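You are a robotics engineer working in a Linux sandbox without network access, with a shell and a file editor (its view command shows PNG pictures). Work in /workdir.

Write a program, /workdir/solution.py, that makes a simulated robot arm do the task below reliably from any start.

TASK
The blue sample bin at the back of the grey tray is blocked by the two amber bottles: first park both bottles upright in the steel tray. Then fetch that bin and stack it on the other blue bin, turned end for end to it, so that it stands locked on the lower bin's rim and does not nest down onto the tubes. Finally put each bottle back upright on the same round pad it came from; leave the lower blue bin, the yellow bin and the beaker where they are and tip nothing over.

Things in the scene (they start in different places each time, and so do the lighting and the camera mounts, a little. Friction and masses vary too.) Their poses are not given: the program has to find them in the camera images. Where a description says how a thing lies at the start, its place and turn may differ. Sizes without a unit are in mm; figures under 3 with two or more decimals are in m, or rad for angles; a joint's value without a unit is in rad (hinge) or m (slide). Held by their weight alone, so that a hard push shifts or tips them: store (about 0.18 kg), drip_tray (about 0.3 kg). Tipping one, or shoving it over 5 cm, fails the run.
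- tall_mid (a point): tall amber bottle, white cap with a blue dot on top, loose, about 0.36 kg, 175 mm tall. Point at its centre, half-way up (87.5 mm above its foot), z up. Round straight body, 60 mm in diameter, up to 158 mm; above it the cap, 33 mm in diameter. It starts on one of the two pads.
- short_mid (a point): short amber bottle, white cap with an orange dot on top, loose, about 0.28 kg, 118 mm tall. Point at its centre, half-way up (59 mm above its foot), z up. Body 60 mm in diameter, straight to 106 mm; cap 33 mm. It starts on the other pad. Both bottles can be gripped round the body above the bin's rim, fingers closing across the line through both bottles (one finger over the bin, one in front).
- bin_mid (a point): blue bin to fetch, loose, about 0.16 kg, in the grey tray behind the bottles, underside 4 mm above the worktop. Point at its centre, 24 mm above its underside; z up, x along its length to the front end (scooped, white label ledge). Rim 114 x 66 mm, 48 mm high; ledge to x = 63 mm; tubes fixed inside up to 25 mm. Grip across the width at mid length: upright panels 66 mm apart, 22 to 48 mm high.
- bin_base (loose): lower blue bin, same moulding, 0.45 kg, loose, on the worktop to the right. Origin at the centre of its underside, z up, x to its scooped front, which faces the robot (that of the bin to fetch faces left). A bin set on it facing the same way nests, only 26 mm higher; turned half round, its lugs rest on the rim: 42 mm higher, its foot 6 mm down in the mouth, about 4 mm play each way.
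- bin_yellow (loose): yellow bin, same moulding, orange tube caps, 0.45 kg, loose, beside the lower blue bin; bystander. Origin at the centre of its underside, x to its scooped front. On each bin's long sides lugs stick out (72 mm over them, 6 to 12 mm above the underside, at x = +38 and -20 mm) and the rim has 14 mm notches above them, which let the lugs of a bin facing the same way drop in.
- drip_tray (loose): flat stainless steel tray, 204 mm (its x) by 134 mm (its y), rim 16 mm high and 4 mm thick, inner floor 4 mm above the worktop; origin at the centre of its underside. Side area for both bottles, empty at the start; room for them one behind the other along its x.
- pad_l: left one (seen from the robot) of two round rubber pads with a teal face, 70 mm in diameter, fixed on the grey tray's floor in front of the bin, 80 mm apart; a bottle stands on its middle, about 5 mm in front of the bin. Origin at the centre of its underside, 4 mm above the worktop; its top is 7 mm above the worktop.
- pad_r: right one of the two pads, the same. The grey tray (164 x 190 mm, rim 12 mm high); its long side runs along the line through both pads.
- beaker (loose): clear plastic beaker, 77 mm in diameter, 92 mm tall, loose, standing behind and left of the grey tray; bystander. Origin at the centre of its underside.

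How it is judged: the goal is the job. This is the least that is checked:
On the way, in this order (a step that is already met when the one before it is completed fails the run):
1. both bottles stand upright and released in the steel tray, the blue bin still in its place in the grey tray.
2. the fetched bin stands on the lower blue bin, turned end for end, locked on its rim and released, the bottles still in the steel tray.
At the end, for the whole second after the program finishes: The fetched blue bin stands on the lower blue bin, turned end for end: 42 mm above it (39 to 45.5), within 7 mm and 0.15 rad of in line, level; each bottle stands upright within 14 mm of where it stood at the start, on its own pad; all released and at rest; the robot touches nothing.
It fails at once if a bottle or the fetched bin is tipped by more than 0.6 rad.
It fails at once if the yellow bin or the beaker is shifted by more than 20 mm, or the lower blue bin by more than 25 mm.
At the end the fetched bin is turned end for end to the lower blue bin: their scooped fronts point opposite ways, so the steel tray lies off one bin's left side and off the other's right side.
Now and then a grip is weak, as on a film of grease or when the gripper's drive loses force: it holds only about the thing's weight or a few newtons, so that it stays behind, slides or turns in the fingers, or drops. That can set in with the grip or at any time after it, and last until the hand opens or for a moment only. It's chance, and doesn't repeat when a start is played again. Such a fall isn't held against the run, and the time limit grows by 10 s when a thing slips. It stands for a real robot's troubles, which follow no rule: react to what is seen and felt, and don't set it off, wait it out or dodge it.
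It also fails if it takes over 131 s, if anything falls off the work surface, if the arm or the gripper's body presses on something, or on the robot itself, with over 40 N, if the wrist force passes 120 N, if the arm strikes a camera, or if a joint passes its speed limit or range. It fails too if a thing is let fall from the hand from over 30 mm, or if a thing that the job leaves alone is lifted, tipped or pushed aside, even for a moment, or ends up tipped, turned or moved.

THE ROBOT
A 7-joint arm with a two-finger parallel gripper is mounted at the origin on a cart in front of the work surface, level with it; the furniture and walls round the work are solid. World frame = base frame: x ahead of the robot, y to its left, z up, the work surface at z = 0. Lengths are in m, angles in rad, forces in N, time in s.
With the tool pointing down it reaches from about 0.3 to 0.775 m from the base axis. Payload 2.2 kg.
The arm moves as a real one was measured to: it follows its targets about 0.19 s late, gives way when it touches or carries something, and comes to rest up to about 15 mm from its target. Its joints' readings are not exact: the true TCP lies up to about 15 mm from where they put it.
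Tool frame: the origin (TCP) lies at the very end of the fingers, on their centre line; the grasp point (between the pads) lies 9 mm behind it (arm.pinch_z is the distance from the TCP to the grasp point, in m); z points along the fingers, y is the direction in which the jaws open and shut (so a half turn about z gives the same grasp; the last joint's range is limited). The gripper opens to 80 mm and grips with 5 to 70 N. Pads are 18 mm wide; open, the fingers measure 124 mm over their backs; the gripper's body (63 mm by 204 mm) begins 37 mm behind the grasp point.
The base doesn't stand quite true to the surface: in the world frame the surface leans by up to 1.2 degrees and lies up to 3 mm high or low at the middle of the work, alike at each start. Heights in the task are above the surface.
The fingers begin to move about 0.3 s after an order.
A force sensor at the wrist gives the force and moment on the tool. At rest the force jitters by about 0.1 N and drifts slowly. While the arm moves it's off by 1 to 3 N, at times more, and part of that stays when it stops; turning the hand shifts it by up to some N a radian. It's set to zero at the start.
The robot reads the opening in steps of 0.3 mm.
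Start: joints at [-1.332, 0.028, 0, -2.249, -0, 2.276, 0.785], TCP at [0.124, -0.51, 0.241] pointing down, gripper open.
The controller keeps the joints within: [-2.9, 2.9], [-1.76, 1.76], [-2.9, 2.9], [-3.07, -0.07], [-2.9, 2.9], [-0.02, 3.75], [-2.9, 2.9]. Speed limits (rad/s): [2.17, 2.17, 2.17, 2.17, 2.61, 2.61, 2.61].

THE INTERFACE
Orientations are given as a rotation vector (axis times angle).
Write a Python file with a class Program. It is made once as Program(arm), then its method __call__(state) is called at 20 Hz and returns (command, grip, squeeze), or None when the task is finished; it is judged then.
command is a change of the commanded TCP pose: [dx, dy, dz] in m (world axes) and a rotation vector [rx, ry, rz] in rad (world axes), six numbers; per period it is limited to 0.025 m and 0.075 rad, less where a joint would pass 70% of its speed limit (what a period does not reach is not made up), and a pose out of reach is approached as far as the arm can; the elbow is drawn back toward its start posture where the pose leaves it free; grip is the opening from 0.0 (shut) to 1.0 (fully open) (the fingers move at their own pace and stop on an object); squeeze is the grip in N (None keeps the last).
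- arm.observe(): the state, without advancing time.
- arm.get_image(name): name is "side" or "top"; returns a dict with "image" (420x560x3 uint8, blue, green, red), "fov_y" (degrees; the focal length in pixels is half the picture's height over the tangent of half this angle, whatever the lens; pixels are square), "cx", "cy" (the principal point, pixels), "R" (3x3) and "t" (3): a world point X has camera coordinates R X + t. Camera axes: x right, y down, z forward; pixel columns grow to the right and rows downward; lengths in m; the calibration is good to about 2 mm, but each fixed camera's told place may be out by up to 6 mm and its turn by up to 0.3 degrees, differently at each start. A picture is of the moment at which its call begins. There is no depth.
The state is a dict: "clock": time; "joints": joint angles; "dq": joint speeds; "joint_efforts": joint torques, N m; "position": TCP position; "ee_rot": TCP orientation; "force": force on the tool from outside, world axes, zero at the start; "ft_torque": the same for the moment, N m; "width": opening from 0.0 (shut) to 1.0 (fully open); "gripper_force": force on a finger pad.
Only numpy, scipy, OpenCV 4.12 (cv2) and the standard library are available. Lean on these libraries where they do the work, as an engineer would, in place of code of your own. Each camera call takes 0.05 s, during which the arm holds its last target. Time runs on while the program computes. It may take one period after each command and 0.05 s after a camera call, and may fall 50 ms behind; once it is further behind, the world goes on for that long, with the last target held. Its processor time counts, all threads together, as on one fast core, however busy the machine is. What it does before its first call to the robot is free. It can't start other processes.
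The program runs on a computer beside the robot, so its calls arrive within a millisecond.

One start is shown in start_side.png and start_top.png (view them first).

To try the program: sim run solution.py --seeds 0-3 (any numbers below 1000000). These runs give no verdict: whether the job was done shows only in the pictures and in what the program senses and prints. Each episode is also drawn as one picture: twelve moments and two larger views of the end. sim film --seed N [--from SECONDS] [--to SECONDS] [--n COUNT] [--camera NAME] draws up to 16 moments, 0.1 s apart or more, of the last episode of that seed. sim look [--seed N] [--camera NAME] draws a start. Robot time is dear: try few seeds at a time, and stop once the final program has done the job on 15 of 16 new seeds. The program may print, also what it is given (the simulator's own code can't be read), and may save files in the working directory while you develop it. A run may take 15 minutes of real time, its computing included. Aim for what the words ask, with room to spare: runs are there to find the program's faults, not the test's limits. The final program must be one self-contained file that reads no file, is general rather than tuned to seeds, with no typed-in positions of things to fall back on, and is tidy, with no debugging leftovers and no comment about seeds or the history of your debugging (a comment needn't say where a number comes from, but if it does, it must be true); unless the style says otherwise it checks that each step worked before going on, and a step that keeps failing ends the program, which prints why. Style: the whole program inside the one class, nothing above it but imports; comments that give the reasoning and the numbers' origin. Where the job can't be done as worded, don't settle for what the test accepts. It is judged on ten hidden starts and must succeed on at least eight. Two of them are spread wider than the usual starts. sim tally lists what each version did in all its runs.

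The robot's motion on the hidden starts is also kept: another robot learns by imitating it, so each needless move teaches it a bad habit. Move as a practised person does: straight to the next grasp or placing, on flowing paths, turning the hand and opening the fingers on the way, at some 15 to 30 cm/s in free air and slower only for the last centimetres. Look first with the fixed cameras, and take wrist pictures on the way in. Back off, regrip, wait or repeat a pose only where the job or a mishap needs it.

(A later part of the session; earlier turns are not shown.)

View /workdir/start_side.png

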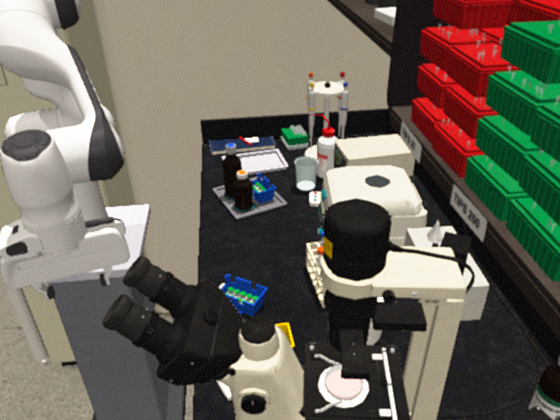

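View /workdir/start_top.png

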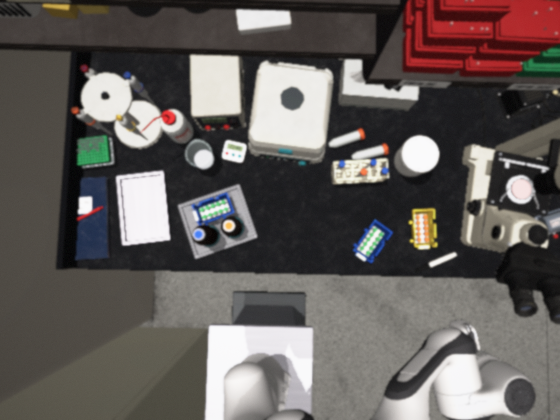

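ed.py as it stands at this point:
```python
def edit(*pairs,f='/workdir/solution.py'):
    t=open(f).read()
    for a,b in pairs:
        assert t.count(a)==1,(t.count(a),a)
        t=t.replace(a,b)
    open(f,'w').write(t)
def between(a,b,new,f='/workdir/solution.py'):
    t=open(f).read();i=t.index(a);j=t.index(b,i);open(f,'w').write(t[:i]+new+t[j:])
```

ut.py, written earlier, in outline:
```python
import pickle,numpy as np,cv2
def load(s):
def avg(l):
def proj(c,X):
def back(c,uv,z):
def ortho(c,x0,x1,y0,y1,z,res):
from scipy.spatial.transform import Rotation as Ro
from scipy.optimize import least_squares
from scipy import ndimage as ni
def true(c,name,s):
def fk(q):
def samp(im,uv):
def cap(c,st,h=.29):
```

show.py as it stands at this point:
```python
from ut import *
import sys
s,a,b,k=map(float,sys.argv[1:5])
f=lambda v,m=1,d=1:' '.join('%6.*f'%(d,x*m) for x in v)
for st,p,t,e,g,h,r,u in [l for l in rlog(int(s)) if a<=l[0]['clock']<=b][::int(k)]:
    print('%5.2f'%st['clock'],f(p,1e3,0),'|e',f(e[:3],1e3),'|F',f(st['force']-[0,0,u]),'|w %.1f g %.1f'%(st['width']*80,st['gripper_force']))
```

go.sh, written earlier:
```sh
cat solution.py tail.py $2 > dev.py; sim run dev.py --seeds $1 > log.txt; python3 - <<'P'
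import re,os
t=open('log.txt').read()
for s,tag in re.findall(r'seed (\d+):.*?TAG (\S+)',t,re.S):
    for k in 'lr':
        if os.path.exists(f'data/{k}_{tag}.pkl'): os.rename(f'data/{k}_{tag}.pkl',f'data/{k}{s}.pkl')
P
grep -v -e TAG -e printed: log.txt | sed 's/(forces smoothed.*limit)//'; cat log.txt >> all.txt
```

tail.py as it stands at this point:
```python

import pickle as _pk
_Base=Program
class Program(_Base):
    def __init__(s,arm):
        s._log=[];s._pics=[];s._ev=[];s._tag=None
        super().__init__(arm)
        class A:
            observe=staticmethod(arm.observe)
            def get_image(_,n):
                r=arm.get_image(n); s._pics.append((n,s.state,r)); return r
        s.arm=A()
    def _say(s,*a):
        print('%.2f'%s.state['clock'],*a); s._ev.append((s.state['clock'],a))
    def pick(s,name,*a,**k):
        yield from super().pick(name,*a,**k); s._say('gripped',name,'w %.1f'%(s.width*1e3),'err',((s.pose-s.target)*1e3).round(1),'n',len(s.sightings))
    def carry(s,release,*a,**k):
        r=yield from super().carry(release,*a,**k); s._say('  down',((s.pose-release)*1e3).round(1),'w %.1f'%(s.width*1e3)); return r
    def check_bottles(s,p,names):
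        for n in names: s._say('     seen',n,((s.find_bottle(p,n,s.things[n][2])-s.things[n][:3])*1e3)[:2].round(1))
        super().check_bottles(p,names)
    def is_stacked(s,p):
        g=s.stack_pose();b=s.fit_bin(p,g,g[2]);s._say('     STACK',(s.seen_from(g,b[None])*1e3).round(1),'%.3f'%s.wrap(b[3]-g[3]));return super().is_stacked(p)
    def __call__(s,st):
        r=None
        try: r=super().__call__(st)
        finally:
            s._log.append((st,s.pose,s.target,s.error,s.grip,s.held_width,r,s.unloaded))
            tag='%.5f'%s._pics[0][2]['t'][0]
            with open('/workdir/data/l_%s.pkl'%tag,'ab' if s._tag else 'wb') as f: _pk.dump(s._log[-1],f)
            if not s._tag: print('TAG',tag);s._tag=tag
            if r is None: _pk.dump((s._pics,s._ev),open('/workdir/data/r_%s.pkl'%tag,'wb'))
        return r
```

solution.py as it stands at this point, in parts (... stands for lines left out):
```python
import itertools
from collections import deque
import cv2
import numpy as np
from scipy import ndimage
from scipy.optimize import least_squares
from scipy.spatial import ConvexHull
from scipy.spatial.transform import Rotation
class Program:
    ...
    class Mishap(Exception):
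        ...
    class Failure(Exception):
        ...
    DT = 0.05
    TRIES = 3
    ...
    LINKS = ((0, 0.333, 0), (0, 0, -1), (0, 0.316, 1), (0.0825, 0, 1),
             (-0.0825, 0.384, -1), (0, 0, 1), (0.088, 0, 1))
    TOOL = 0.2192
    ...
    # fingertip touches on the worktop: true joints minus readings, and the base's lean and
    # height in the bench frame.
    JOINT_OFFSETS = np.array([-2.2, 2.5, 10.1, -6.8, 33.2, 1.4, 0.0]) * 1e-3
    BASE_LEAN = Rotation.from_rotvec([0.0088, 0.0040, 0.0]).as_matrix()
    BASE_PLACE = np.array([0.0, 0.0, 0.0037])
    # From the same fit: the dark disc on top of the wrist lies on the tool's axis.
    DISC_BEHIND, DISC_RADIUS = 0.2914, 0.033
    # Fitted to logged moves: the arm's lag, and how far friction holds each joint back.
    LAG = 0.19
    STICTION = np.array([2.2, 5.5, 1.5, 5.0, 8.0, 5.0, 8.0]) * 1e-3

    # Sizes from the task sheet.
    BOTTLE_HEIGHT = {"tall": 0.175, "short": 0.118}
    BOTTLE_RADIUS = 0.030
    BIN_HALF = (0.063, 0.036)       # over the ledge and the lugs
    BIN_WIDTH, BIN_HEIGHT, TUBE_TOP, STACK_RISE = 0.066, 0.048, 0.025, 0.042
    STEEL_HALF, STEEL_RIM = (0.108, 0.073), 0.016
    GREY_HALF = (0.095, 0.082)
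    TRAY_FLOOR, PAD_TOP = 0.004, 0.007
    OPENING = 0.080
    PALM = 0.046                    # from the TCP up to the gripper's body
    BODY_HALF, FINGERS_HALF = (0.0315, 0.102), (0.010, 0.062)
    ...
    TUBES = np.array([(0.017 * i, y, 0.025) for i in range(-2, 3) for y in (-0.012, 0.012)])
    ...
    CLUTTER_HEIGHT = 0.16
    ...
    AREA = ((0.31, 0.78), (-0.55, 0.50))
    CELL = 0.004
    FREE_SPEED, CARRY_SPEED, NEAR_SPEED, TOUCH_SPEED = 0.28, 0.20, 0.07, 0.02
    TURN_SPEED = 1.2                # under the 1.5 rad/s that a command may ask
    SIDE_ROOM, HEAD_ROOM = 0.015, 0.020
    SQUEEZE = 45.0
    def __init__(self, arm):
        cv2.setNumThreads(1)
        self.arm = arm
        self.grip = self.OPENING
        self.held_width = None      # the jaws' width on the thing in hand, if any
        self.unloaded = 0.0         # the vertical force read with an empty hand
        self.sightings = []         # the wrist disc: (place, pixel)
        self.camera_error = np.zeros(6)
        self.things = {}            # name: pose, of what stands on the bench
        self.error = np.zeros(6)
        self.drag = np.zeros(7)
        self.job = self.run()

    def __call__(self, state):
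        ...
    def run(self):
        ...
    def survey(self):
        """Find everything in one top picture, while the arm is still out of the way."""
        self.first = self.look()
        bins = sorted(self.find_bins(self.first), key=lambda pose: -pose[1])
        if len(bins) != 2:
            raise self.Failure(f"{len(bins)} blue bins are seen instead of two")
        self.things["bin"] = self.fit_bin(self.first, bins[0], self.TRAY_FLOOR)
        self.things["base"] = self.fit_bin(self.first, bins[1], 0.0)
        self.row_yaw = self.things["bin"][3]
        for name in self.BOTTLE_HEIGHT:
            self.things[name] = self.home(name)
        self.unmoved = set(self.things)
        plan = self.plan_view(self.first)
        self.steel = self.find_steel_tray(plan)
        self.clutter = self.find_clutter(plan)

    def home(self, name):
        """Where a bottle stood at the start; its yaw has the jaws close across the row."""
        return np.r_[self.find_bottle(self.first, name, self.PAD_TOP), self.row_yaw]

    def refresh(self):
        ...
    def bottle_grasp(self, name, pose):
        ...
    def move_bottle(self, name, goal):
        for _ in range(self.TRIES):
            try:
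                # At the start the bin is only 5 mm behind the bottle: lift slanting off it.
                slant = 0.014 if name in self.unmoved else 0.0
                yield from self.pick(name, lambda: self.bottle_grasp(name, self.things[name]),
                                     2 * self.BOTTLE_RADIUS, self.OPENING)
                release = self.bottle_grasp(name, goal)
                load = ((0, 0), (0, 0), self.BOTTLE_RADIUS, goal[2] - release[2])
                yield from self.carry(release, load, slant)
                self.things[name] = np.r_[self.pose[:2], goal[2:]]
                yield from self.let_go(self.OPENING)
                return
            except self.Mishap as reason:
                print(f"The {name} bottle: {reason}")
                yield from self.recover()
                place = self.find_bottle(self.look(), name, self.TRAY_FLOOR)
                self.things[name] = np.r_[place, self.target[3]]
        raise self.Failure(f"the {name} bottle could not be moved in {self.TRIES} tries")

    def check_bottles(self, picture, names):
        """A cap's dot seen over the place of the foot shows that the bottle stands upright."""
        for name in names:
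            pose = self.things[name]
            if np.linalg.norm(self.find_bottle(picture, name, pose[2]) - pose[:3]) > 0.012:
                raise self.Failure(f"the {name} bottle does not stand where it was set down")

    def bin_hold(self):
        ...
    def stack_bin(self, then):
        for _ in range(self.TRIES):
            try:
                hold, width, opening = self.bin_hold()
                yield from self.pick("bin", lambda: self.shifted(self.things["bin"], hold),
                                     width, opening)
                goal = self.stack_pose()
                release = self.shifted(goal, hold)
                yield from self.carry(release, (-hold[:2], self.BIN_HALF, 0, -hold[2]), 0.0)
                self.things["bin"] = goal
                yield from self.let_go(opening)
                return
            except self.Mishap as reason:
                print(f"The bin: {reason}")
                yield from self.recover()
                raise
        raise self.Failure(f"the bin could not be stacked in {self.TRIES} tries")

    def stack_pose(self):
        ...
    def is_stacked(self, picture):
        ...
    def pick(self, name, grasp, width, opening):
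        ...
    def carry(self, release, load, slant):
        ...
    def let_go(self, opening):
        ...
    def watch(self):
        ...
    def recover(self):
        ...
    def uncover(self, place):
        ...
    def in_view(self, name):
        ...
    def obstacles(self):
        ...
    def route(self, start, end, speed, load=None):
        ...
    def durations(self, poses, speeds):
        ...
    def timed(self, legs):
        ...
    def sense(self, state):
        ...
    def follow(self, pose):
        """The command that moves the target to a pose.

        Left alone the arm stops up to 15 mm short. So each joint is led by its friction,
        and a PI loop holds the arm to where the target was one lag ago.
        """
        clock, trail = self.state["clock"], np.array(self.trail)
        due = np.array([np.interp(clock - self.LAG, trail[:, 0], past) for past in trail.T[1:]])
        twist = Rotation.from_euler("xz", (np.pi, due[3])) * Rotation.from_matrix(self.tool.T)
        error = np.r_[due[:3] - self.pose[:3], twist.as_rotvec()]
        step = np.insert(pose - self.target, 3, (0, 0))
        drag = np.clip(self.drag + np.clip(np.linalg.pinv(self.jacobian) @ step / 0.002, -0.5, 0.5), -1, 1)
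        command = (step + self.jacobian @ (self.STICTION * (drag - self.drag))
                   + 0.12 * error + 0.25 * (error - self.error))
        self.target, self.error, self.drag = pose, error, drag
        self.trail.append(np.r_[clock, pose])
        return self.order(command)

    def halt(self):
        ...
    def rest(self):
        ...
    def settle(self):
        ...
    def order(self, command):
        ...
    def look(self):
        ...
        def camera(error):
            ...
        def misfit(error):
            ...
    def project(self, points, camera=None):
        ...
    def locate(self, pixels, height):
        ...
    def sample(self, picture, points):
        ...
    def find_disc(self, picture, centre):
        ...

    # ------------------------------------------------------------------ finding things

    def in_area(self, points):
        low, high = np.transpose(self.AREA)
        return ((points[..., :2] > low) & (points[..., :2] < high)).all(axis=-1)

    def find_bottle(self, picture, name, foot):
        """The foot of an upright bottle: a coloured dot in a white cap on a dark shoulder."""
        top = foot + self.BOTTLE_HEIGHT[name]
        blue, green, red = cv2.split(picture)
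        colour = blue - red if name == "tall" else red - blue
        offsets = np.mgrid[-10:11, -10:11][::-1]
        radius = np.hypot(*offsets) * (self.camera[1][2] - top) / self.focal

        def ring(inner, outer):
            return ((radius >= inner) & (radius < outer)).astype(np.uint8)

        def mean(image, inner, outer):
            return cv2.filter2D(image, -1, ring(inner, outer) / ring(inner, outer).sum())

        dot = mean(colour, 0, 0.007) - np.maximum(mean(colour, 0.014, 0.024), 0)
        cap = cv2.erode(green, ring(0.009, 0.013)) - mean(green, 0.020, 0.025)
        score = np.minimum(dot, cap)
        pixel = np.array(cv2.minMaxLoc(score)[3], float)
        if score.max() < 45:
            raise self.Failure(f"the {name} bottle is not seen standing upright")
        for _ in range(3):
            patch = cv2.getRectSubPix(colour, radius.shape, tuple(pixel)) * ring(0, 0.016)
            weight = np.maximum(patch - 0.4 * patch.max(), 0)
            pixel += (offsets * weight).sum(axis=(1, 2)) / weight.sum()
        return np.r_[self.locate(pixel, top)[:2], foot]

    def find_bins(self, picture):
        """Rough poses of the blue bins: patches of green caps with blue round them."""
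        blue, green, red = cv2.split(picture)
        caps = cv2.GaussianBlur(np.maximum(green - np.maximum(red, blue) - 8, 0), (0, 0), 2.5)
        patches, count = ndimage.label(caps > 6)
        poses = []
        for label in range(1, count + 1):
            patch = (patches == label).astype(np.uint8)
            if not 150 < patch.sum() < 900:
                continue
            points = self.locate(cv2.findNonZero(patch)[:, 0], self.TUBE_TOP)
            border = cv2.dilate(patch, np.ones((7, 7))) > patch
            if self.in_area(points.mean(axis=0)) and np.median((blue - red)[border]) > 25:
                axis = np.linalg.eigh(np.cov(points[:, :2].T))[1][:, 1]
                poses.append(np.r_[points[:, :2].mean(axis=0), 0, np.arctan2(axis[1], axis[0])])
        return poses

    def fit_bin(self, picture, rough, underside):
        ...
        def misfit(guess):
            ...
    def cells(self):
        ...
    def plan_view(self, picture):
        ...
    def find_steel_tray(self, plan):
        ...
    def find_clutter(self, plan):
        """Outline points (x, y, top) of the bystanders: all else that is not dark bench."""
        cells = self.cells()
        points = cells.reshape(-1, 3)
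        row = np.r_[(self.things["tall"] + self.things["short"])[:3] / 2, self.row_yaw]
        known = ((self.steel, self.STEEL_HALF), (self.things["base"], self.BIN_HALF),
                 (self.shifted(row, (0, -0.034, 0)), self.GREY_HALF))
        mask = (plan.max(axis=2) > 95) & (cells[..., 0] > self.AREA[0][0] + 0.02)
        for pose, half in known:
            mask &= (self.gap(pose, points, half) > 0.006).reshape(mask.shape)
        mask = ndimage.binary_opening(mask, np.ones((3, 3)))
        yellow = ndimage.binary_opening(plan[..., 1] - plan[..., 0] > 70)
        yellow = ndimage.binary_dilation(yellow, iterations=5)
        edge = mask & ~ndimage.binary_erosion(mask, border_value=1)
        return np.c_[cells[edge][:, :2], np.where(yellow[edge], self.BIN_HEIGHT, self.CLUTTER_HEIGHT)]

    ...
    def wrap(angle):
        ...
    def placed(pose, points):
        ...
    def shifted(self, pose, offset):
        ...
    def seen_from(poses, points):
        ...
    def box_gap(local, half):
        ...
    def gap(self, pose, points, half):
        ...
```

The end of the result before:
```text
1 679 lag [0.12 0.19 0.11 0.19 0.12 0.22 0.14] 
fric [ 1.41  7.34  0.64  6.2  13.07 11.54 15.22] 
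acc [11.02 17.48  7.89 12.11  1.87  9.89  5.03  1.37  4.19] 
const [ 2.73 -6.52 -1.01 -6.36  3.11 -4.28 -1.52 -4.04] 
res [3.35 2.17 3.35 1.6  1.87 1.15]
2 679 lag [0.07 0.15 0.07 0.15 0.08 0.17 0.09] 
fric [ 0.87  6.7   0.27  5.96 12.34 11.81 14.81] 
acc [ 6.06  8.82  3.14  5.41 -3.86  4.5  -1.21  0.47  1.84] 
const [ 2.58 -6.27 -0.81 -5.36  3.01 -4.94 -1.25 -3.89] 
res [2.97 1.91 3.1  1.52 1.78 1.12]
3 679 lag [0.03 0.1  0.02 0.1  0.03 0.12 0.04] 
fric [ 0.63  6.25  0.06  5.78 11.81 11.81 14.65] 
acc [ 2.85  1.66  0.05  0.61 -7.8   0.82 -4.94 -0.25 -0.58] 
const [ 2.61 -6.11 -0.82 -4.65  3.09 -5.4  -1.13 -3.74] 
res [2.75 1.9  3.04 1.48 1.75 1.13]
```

```bash
cd /workdir; python3 - <<'E'
from ed import *
between("    # Fitted to logged moves","    # Sizes from the task","""    # Fitted to logged moves: the lag from command to reading, the further lag of the
    # joints that bend the arm, and how far friction holds each joint back.
    LAG = 0.24
    FURTHER_LAG = np.array([0.0, 0.06, 0.0, 0.06, 0.0, 0.07, 0.0])
    STICTION = np.array([0.8, 6.3, 0.3, 5.8, 8.0, 11.0, 14.0]) * 1e-3

""")
between("        drag = np.clip(self.drag","        self.trail.append(np.r_[clock, pose])","""        joint_step = np.linalg.pinv(self.jacobian) @ step
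        self.friction = np.clip(self.friction + np.clip(joint_step / 0.002, -0.5, 0.5), -1, 1)
        lead = self.STICTION * self.friction + self.FURTHER_LAG * joint_step / self.DT
        command = (step + self.jacobian @ (lead - self.lead)
                   + 0.12 * error + 0.25 * (error - self.error))
        self.target, self.error, self.lead = pose, error, lead
""")
edit(("        self.drag = np.zeros(7)","        self.friction = np.zeros(7)  # the way each joint last turned, -1 to 1\n        self.lead = np.zeros(7)"))
between("        def mean(image, inner","        pixel = np.array(cv2.minMax","""        # Seen at a slant the cap hides one side of the shoulder, so any dark part will do.
        dot = cv2.erode(colour, ring(0, 0.004))
        dot -= np.maximum(cv2.filter2D(colour, -1, ring(0.014, 0.022) / ring(0.014, 0.022).sum()), 0)
        cap = cv2.erode(green, ring(0.009, 0.013)) - cv2.erode(green, ring(0.018, 0.026))
        dark = np.minimum(cv2.filter2D(np.float32(green < 75), -1, ring(0.019, 0.026) / ring(0.019, 0.026).sum()) * 300, 255)
        score = np.minimum.reduce([dot, cap, dark])
        self.dbg=score.copy(),dot,cap,dark
""")
E
cat > tb.py <<'E'
from ut import *
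from solution import Program
class Arm:
    def observe(s): return st
    def get_image(s,n): return im
L=[(load(s)['st'],load(s)['top'][0]) for s in range(20)]+[pickle.load(open(f'data/r{s}.pkl','rb'))[0][-1][1:] for s in(0,1)]
for s,(st,im) in enumerate(L):
    P=Program(Arm());pic=P.look();o=[]
    for n in('tall','short'):
        try:P.find_bottle(pic,n,.007)
        except Exception:pass
        a=P.dbg[0];_,m,_,u=cv2.minMaxLoc(a);cv2.circle(a,u,10,0,-1);v=cv2.minMaxLoc(a)[3];o+=[[round(float(x[u[::-1]])) for x in P.dbg[1:]],[round(float(x[v[::-1]])) for x in P.dbg[1:]],v]
    print(s,o,len(P.sightings))
E
python3 tb.py
```

```text
0 [[151, 142, 243], [76, 67, 73], (344, 173), [125, 181, 172], [59, 105, 165], (387, 233)] 0
1 [[161, 129, 245], [66, 65, 89], (377, 166), [140, 177, 174], [52, 144, 94], (322, 248)] 1
2 [[164, 141, 255], [75, 67, 70], (337, 166), [141, 194, 239], [65, 83, 167], (384, 214)] 1
3 [[135, 158, 177], [80, 70, 80], (339, 167), [114, 170, 126], [66, 66, 131], (345, 250)] 1
4 [[155, 177, 239], [71, 77, 71], (281, 165), [137, 181, 184], [52, 133, 114], (399, 254)] 0
5 [[144, 179, 209], [97, 83, 98], (378, 175), [127, 207, 255], [45, 65, 153], (308, 258)] 0
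6 [[144, 142, 130], [73, 60, 77], (336, 168), [128, 177, 185], [50, 108, 110], (389, 261)] 0
7 [[148, 153, 174], [95, 76, 91], (373, 169), [137, 190, 150], [52, 61, 160], (392, 202)] 0
8 [[137, 176, 157], [87, 71, 77], (376, 174), [125, 195, 230], [56, 82, 147], (387, 214)] 1
9 [[153, 151, 157], [92, 75, 98], (385, 175), [133, 200, 170], [51, 85, 124], (386, 239)] 0
10 [[145, 126, 255], [56, 76, 73], (370, 171), [128, 168, 202], [58, 57, 159], (383, 196)] 0
11 [[172, 120, 154], [69, 65, 67], (237, 219), [150, 172, 255], [61, 75, 119], (406, 226)] 0
12 [[143, 155, 255], [98, 78, 91], (377, 178), [132, 198, 213], [54, 67, 167], (382, 204)] 1
13 [[142, 135, 221], [61, 64, 56], (382, 167), [128, 173, 155], [59, 63, 116], (397, 226)] 1
14 [[160, 132, 229], [72, 68, 71], (380, 176), [134, 160, 237], [63, 75, 167], (329, 210)] 0
15 [[142, 137, 170], [93, 62, 83], (383, 173), [122, 170, 184], [49, 41, 254], (59, 23)] 1
16 [[163, 161, 168], [69, 72, 70], (288, 156), [148, 192, 153], [46, 75, 164], (395, 209)] 1
17 [[147, 129, 156], [53, 65, 55], (286, 153), [132, 181, 208], [56, 150, 121], (224, 157)] 1
18 [[153, 144, 159], [64, 66, 80], (340, 170), [123, 162, 155], [64, 99, 121], (404, 234)] 0
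19 [[150, 130, 141], [78, 64, 77], (376, 174), [127, 177, 225], [55, 53, 170], (335, 224)] 1
20 [[146, 141, 128], [75, 64, 73], (344, 173), [126, 186, 135], [58, 104, 165], (387, 233)] 1
21 [[163, 120, 122], [65, 66, 91], (377, 166), [135, 148, 148], [51, 140, 94], (322, 248)] 1
```

```bash
cd /workdir; python3 - <<'E'
from ed import *
between("    def find_bottle(","    def find_bins(",'''    def find_bottle(self, picture, name, near):
        """The foot of an upright bottle within some 10 cm of a place, from its cap's dot."""
        top = near[2] + self.BOTTLE_HEIGHT[name]
        middle = np.round(self.project(np.r_[near[:2], top]))
        blue, green, red = cv2.split(cv2.getRectSubPix(picture, (81, 81), tuple(middle)))
        colour = blue - red if name == "tall" else red - blue
        offsets = np.mgrid[-10:11, -10:11][::-1]
        radius = np.hypot(*offsets) * (self.camera[1][2] - top) / self.focal

        def ring(inner, outer):
            return ((radius >= inner) & (radius < outer)).astype(np.uint8)

        # A coloured spot, light cap all round it, and beside that some of the dark
        # shoulder (seen at a slant, the cap hides one side of it).
        around = ring(0.014, 0.022)
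        dot = cv2.erode(colour, ring(0, 0.004))
        dot -= np.maximum(cv2.filter2D(colour, -1, around / around.sum()), 0)
        cap = cv2.erode(green, ring(0.009, 0.013)) - cv2.erode(green, ring(0.018, 0.026))
        _, score, _, pixel = cv2.minMaxLoc(np.minimum(dot, cap))
        if score < 75:              # in the pictures of the starts, caps score over 110
            raise self.Failure(f"the {name} bottle is not seen standing upright")
        for _ in range(3):
            patch = cv2.getRectSubPix(colour, radius.shape, tuple(pixel)) * ring(0, 0.016)
            weight = np.maximum(patch - 0.4 * patch.max(), 0)
            pixel = pixel + (offsets * weight).sum(axis=(1, 2)) / weight.sum()
        return np.r_[self.locate(middle - 40 + pixel, top)[:2], near[2]]

''')
edit(("        self.row_yaw = self.things[\"bin\"][3]\n","        self.row = self.shifted(self.things[\"bin\"], (0, 0.070, self.PAD_TOP - self.TRAY_FLOOR))\n"),
("name, self.PAD_TOP), self.row_yaw]","name, self.row), self.row[3]]"),
("[:3] / 2, self.row_yaw]","[:3] / 2, self.row[3]]"),
("name, pose[2]) - pose","name, pose) - pose"),
("""                yield from self.recover()
                place = self.find_bottle(self.look(), name, self.TRAY_FLOOR)""","""                near = np.r_[self.pose[:2], self.TRAY_FLOOR]
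                yield from self.recover()
                place = self.find_bottle(self.look(), name, near)"""))
edit(("s.things[n][2])","s.things[n])"),f='tail.py')
E
time sh go.sh 0-3
```

```text
seed 0: ran (46.46 s, 0.06 s of it while the program computed)
  peaks : {'wrist_N': 7.63, 'joint_speed': 0.58}
    5.66 gripped short w 59.1 err [ 1.5  0.3 -0.2 -5.2] n 5
    9.06   down [ 1.2  0.6  0.1 -4.6] w 59.1
    13.26      seen short [0.3 0.1]
    13.91 gripped tall w 59.1 err [ 0.1 -0.4  0.4  3.1] n 6
    17.66   down [ 1.8  0.3  0.8 -2.4] w 59.1
    22.11      seen tall [ 0.8 -1.5]
    22.11      seen short [ 0.3 -0. ]
    22.76 gripped bin w 6.0 err [ 1.8 -0.1  0.6  2.8] n 7
    25.51   down [0.3 1.8 8.8 8.1] w 5.3
    30.51 gripped tall w 59.1 err [ 1.1 -0.4  0.2  0.3] n 8
    34.16   down [ 1.1 -0.   0.1  3.6] w 59.1
    38.56      seen tall [-2.7 -0.7]
    39.21 gripped short w 59.1 err [ 1.1  0.1  0.3 -3.7] n 8
    42.56   down [1.7 1.1 0.2 6. ] w 59.1
    45.11      seen short [-0.9 -1.5]
    45.11      seen tall [-2.5 -0.7]
    45.11      STACK [[-0.2  3.2]] 0.005
    Done: the bin is stacked and both bottles are back on their pads.
seed 1: ran (46.71 s, 0.06 s of it while the program computed)
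  peaks : {'wrist_N': 7.65, 'joint_speed': 0.67}
    5.61 gripped short w 59.1 err [ 0.9  0.4 -0.1 -7.4] n 6
    8.91   down [  1.5   0.5   0.3 -11.6] w 59.1
    12.81      seen short [-1.2 -0.5]
    13.46 gripped tall w 59.1 err [-0.2 -0.5  1.1  4.2] n 7
    16.96   down [ 2.1  0.6  1.5 -3.7] w 59.1
    21.36      seen tall [ 0.3 -1.6]
    21.36      seen short [-1.1 -0.4]
    21.91 gripped bin w 65.4 err [ 1.1 -0.3  0.1  2.9] n 8
    25.66   down [ 1.5  0.5 -0.1 -2.2] w 65.4
    31.11 gripped tall w 59.1 err [ 1.3 -0.5 -0.1 -0.4] n 9
    34.61   down [-0.7  0.2 -0.2  3.8] w 59.1
    38.91      seen tall [-1.5 -0.6]
    39.56 gripped short w 59.1 err [ 0.5 -0.   0.3 -5.3] n 9
    42.86   down [ 2.   1.2  0.  -2.5] w 59.1
    45.36      seen short [-1.5 -1.1]
    45.36      seen tall [-1.3 -0.4]
    45.36      STACK [[1.8 0.6]] 0.001
    Done: the bin is stacked and both bottles are back on their pads.
seed 2: ran (48.26 s, 0.06 s of it while the program computed)
  peaks : {'wrist_N': 7.47, 'joint_speed': 0.57}
    5.76 gripped short w 59.1 err [ 1.1  0.4 -0.9 -2.8] n 5
    9.51   down [ 1.3  0.6 -0.3 -8.2] w 59.1
    13.66      seen short [-1.3 -0.7]
    14.31 gripped tall w 59.1 err [-0.4 -0.2  0.9  0.9] n 6
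    18.11   down [ 2.5  0.4  1.6 -4.5] w 59.1
    22.66      seen tall [ 0.3 -3. ]
    22.66      seen short [-1.3 -1.2]
    23.21 gripped bin w 65.4 err [ 1.2 -0.2  0.1  3.9] n 7
    26.36   down [ 0.9 -0.4 -0.2  0.9] w 65.4
    31.71 gripped tall w 59.1 err [  1.2  -0.4  -0.9 -10.2] n 8
    35.46   down [-1.2  0.2 -1.4  3.5] w 59.1
    40.01      seen tall [-0.3 -1.9]
    40.66 gripped short w 59.1 err [ 1.  -0.   0.3 -2.8] n 9
    44.36   down [ 2.1 -0.5 -0.2  8.8] w 59.1
    46.91      seen short [-2.9 -2.6]
    Stopped: the tall bottle is not seen standing upright
seed 3: ran (49.81 s, 0.06 s of it while the program computed)
  peaks : {'wrist_N': 7.09, 'joint_speed': 0.64}
    5.76 gripped short w 59.1 err [ 0.7  0.5 -0.1 -8.2] n 6
    9.31   down [  1.4   0.6   0.3 -10.8] w 59.1
    13.51      seen short [-0.  -1.5]
    14.16 gripped tall w 59.1 err [-0.2 -0.4  1.2  6.9] n 7
    17.66   down [ 2.   1.   1.8 -7.6] w 59.1
    21.86      seen tall [ 0.6 -2.9]
    21.86      seen short [ 0.2 -1.2]
    22.41 gripped bin w 65.4 err [1.1 0.2 1.3 5.9] n 8
    26.71   down [ 1.6 -0.8  1.1  1.9] w 65.4
    32.71 gripped tall w 59.1 err [ 1.5 -0.5 -0.8 -8. ] n 8
    36.21   down [-1.2  0.3 -1.2  6.8] w 59.1
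    40.86      seen tall [-0.6 -1.4]
    41.51 gripped short w 59.1 err [ 0.6  0.8  0.3 -3.6] n 8
    44.96   down [ 1.7  1.5 -0.1  1.8] w 59.1
    48.46      seen short [ 1.3 -0.6]
    48.46      seen tall [-0.5 -1.3]
    48.46      STACK [[ 3.2 -0.2]] 0.003
    Done: the bin is stacked and both bottles are back on their pads.
seed 0 drawn, picture: /workdir/pics/film_34_0.png
seed 1 drawn, picture: /workdir/pics/film_34_1.png
seed 2 drawn, picture: /workdir/pics/film_34_2.png
seed 3 drawn, picture: /workdir/pics/film_34_3.png
4 run

real	0m51.151s
user	0m0.040s
sys	0m0.027s
```

```bash
cd /workdir; python3 show.py 0 20 27 3; python3 show.py 1 19.3 26.5 3; sim film --seed 0 --from 22.2 --to 27 --n 12 --camera side;  python3 - <<'E'
from ut import *
cv2.imwrite('pics/a.png',np.vstack([cv2.resize(pickle.load(open(f'data/r{s}.pkl','rb'))[0][-1][2]['image'][170:280,160:440],None,fx=5,fy=5,interpolation=cv2.INTER_CUBIC) for s in(0,2)]))
E
```

View /workdir/pics/a.png

View /workdir/pics/film_34_0.png

```text
20.01    484    106    153    754 |e    4.7    0.8    2.2 |F   -2.0   -1.6   -1.1 |w 80.0 g 0.0
20.16    502     75    139    889 |e    2.1   -3.0   -1.1 |F   -1.5   -2.7    0.1 |w 80.0 g 0.0
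20.31    521     41    125   1019 |e   -1.2   -3.8   -4.4 |F   -0.9   -1.3   -0.4 |w 69.1 g 0.0
20.46    535      7    109   1127 |e   -1.8   -1.0   -4.3 |F   -1.2   -2.7   -0.2 |w 54.6 g 0.0
20.61    542    -14     92   1197 |e   -0.5    1.1   -1.4 |F   -0.4   -3.2   -0.7 |w 39.7 g 0.0
20.76    543    -18     78   1229 |e    0.1   -0.4    1.0 |F   -1.4   -2.7   -0.8 |w 30.7 g 0.0
20.91    544    -14     68   1240 |e   -0.1   -4.1    0.7 |F   -1.3   -2.1   -0.7 |w 29.9 g 0.0
21.06    544    -13     59   1243 |e   -0.2   -5.2   -1.0 |F   -1.3   -2.4   -0.1 |w 29.9 g 0.0
21.21    544    -15     50   1239 |e   -0.1   -3.0   -2.1 |F   -1.2   -2.4    0.3 |w 29.9 g 0.0
21.36    544    -18     41   1236 |e    0.1   -0.6   -2.2 |F   -1.3   -2.2    0.2 |w 29.9 g 0.0
21.51    544    -18     37   1234 |e   -0.2    0.0   -1.8 |F   -1.4   -1.9   -0.6 |w 29.9 g 0.0
21.66    545    -18     36   1235 |e   -0.9   -0.4   -1.8 |F   -1.2   -1.9   -0.5 |w 29.9 g 0.0
21.81    545    -18     36   1235 |e   -1.2   -0.6   -1.9 |F   -1.2   -2.0   -0.3 |w 29.9 g 0.0
21.96    545    -18     36   1235 |e   -1.3   -0.4   -1.7 |F   -0.9   -1.8   -0.2 |w 29.9 g 0.0
22.11    545    -18     35   1234 |e   -1.2   -0.1   -1.1 |F   -1.1   -2.1    0.0 |w 29.9 g 0.0
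22.31    545    -18     34   1234 |e   -1.0    0.0   -0.3 |F   -1.2   -2.0   -0.1 |w 29.9 g 0.0
22.46    545    -18     34   1234 |e   -1.0   -0.1   -0.1 |F   -1.1   -1.8   -0.1 |w 23.9 g 0.0
22.61    545    -18     34   1234 |e   -1.1   -0.1   -0.1 |F   -0.8   -2.2    0.2 |w 9.6 g 0.2
22.76    546    -19     35   1234 |e   -1.8    0.1   -0.6 |F   -2.8   -2.0    3.1 |w 6.0 g 43.9
22.91    546    -19     35   1234 |e   -1.8    0.1   -0.6 |F   -2.3   -1.8    2.7 |w 6.0 g 43.9
23.06    546    -19     35   1234 |e   -1.9    0.1   -0.4 |F   -2.0   -2.3    2.3 |w 6.0 g 43.9
23.21    546    -19     35   1231 |e   -2.1    0.1    1.8 |F   -0.7   -2.0   -0.7 |w 6.0 g 43.6
23.36    546    -18     40   1218 |e   -2.1   -0.2    4.9 |F   -0.3   -2.1   -1.0 |w 5.3 g 44.5
23.51    543    -19     51   1182 |e   -0.5   -1.9    6.2 |F   -1.0   -0.8   -1.7 |w 5.3 g 44.6
23.66    536    -28     63   1103 |e   -0.1   -1.4    5.2 |F   -1.5   -1.5   -1.8 |w 5.3 g 44.6
23.81    524    -45     75    970 |e   -1.3    2.2    2.3 |F   -0.3   -1.6   -1.5 |w 5.3 g 44.6
23.96    510    -64     86    804 |e   -2.2    4.9   -0.2 |F   -0.3   -2.1   -1.4 |w 5.3 g 44.6
24.11    492    -80     93    625 |e   -1.4    4.3   -0.4 |F   -1.4   -0.7   -1.1 |w 5.3 g 44.6
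24.26    475    -94     97    443 |e   -0.3    1.8    0.3 |F   -0.9   -1.1   -1.4 |w 5.3 g 44.6
24.41    461   -110    100    261 |e    0.2    0.3    0.2 |F   -2.1   -0.7   -1.3 |w 5.3 g 44.6
24.56    450   -130    102     78 |e   -0.2    0.8   -0.6 |F   -1.8   -0.5   -0.4 |w 5.3 g 44.6
24.71    443   -152    102    -96 |e    0.3    1.2   -0.3 |F   -2.0   -1.3   -1.5 |w 5.3 g 44.6
24.86    437   -169    102   -232 |e    3.2   -0.8   -1.4 |F   -1.2   -0.8   -1.5 |w 5.3 g 44.6
25.01    434   -178    100   -308 |e    5.1   -1.6   -4.4 |F   -1.8   -1.4   -1.1 |w 5.3 g 44.6
25.16    435   -181     94   -326 |e    4.1   -1.1   -5.1 |F   -1.5   -1.0   -1.1 |w 5.3 g 44.6
25.31    437   -180     87   -324 |e    2.0   -2.2   -2.6 |F   -1.3   -0.2   -1.1 |w 5.3 g 44.6
25.46    439   -180     81   -324 |e    0.0    0.0    0.0 |F   -4.4    1.5    7.0 |w 5.3 g 45.1
25.61    441   -181     81   -327 |e    0.0    0.0    0.0 |F   -1.0   -0.6   -1.2 |w 5.3 g 44.6
25.76    441   -182     81   -331 |e    0.0    0.0    0.0 |F   -1.3   -0.2   -1.0 |w 5.3 g 44.6
25.91    441   -182     80   -333 |e    0.0    0.0    0.0 |F   -1.4   -0.3    0.3 |w 11.6 g 0.0
26.06    442   -182     81   -335 |e    0.0    0.0    0.0 |F   -1.4   -0.5    0.7 |w 25.9 g 0.0
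26.21    443   -181     81   -337 |e   -3.8    1.7    0.2 |F   -1.3   -0.5    0.2 |w 29.9 g 0.0
26.36    443   -181     81   -335 |e   -3.9    1.5    0.4 |F   -1.3   -0.6    0.2 |w 29.9 g 0.0
26.51    443   -181     81   -335 |e   -4.5    1.0    1.2 |F   -1.4   -0.3   -0.1 |w 29.9 g 0.0
26.66    443   -179     86   -336 |e   -4.4   -0.3    2.7 |F   -1.3    0.4   -0.1 |w 29.9 g 0.0
26.81    442   -178     97   -332 |e   -3.4   -1.2    2.9 |F   -1.6   -0.6   -0.6 |w 29.9 g 0.0
26.96    441   -176    112   -326 |e   -2.6   -1.2    0.8 |F   -1.4   -1.3    0.5 |w 29.9 g 0.0
19.31    487    113    151    683 |e    4.6    1.0    2.8 |F    0.0    1.1   -0.7 |w 80.0 g 0.0
19.46    504     83    133    854 |e    2.5   -2.4   -0.1 |F    0.2    1.5   -0.1 |w 80.0 g 0.0
19.61    522     49    117   1014 |e   -1.0   -2.3   -3.9 |F   -0.4    1.3   -0.0 |w 80.0 g 0.0
19.76    534     21    100   1138 |e   -1.7   -0.3   -4.2 |F    0.7    0.4    0.1 |w 80.0 g 0.0
19.91    539      7     83   1209 |e   -0.7    0.5   -1.5 |F   -0.0    0.9   -0.4 |w 80.0 g 0.0
20.06    540      6     69   1238 |e   -0.2   -1.7    0.3 |F   -1.4    1.7   -0.2 |w 80.0 g 0.0
20.21    540      9     59   1246 |e   -0.2   -4.7   -0.3 |F   -0.7    2.3   -0.1 |w 80.0 g 0.0
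20.36    540      9     50   1246 |e   -0.2   -4.7   -1.7 |F   -0.9    2.0   -0.2 |w 80.0 g 0.0
20.51    540      8     41   1245 |e    0.0   -3.9   -2.4 |F   -0.2    1.9   -0.2 |w 80.0 g 0.0
20.66    540      7     34   1244 |e    0.0   -2.7   -2.2 |F   -0.7    1.1   -0.4 |w 80.0 g 0.0
20.81    540      6     30   1242 |e   -0.5   -1.8   -1.8 |F   -0.7    1.3   -0.2 |w 80.0 g 0.0
20.96    541      5     30   1241 |e   -1.0   -1.2   -1.9 |F   -0.7    1.7   -0.4 |w 80.0 g 0.0
21.11    541      5     30   1241 |e   -1.3   -0.7   -1.9 |F   -0.6    1.4   -0.2 |w 80.0 g 0.0
21.26    541      4     30   1240 |e   -1.3   -0.3   -1.6 |F   -0.5    1.6   -0.3 |w 80.0 g 0.0
21.46    541      4     29   1239 |e   -1.1    0.1   -0.6 |F   -0.7    1.8    0.4 |w 80.0 g 0.0
21.61    541      4     28   1239 |e   -1.0    0.2   -0.2 |F   -0.7    1.6    0.5 |w 80.0 g 0.0
21.76    541      4     28   1239 |e   -1.0    0.3   -0.1 |F   -0.6    1.9    0.5 |w 69.1 g 0.0
21.91    541      4     28   1239 |e   -1.1    0.3   -0.1 |F   -0.7    1.6    0.2 |w 65.4 g 44.9
22.06    541      4     28   1237 |e   -1.1    0.3   -0.1 |F   -0.7    1.7   -0.0 |w 65.4 g 44.9
22.21    541      4     28   1236 |e   -1.1    0.3    0.2 |F   -0.4    1.7    0.3 |w 65.4 g 44.9
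22.36    541      4     28   1235 |e   -1.1    0.3    2.9 |F   -0.4    1.7   -1.4 |w 65.4 g 44.9
22.51    541      3     31   1226 |e   -0.8    0.6    7.8 |F   -0.6    1.6   -2.2 |w 65.4 g 44.9
22.66    539     -0     43   1199 |e   -1.1    1.4    8.2 |F    0.1    1.8   -1.8 |w 65.4 g 44.9
22.81    533    -12     58   1156 |e   -1.9    1.4    4.1 |F    0.1    2.6   -1.5 |w 65.4 g 44.9
22.96    523    -34     71   1084 |e   -2.3    1.2    0.1 |F    0.1    2.6   -0.7 |w 65.4 g 44.9
23.11    511    -62     80    989 |e   -0.2    3.3   -0.9 |F   -1.1    2.0   -2.8 |w 65.4 g 44.9
23.26    503    -92     87    881 |e    0.7    4.9   -0.5 |F   -0.5    1.9   -1.7 |w 65.4 g 44.9
23.41    498   -120     91    769 |e    0.3    3.7   -0.3 |F   -0.4    1.7   -1.1 |w 65.4 g 44.9
23.56    494   -146     94    660 |e    1.4    0.4   -0.7 |F   -0.5    1.9   -2.2 |w 65.4 g 44.9
23.71    490   -173     97    570 |e    3.1   -2.4   -2.6 |F   -0.1    1.5   -2.0 |w 65.4 g 44.9
23.86    490   -202     99    513 |e    2.2   -3.2   -3.8 |F   -0.6    1.9   -1.6 |w 65.4 g 44.9
24.01    491   -232     99    483 |e    0.5   -3.0   -3.0 |F    0.4    2.5   -1.7 |w 65.4 g 44.9
24.16    490   -263     98    473 |e   -0.3   -1.9   -1.2 |F   -0.1    1.6   -1.3 |w 65.4 g 44.9
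24.31    488   -294     96    471 |e    0.1   -0.4    0.5 |F    0.8    0.4   -1.4 |w 65.4 g 44.9
24.46    485   -316     93    472 |e    0.9    0.6    1.8 |F    0.1    0.3   -1.4 |w 65.4 g 44.9
24.61    484   -325     87    474 |e    0.7    0.3    1.5 |F    0.2    0.8   -1.7 |w 65.4 g 44.9
24.76    485   -325     81    477 |e   -0.9   -1.7    0.1 |F    0.5    1.7   -2.2 |w 65.4 g 44.9
24.91    486   -323     78    480 |e   -2.3   -3.9   -0.7 |F    0.4    1.5   -2.0 |w 65.4 g 44.9
25.06    487   -323     75    479 |e   -2.4   -3.3   -1.2 |F    0.2    1.7   -1.9 |w 65.4 g 44.9
25.21    486   -325     72    475 |e   -1.6   -1.5   -1.1 |F    0.1    1.5   -1.3 |w 65.4 g 44.9
25.36    485   -326     69    472 |e   -0.9   -0.6   -0.6 |F    0.1    1.7   -2.0 |w 65.4 g 44.9
25.51    485   -326     66    472 |e   -1.2   -0.6   -0.9 |F    0.1    1.9    0.3 |w 65.4 g 44.9
25.66    486   -326     66    476 |e    0.0    0.0    0.0 |F   -0.5    2.0    2.1 |w 65.4 g 44.9
25.81    486   -326     66    481 |e    0.0    0.0    0.0 |F   -0.0    2.0    0.7 |w 65.4 g 44.9
25.96    486   -326     66    484 |e    0.0    0.0    0.0 |F   -0.1    2.0    1.0 |w 65.4 g 44.9
26.11    486   -327     66    487 |e   -0.2    0.4    0.0 |F    0.2    1.5    0.1 |w 76.2 g 0.0
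26.26    486   -327     66    489 |e   -0.1    0.9    0.1 |F    0.3    1.6   -0.0 |w 80.0 g 0.0
26.41    486   -328     66    489 |e   -0.7    1.4   -0.2 |F   -0.1    1.4   -0.0 |w 80.0 g 0.0
picture: /workdir/pics/part_0_0.png
```

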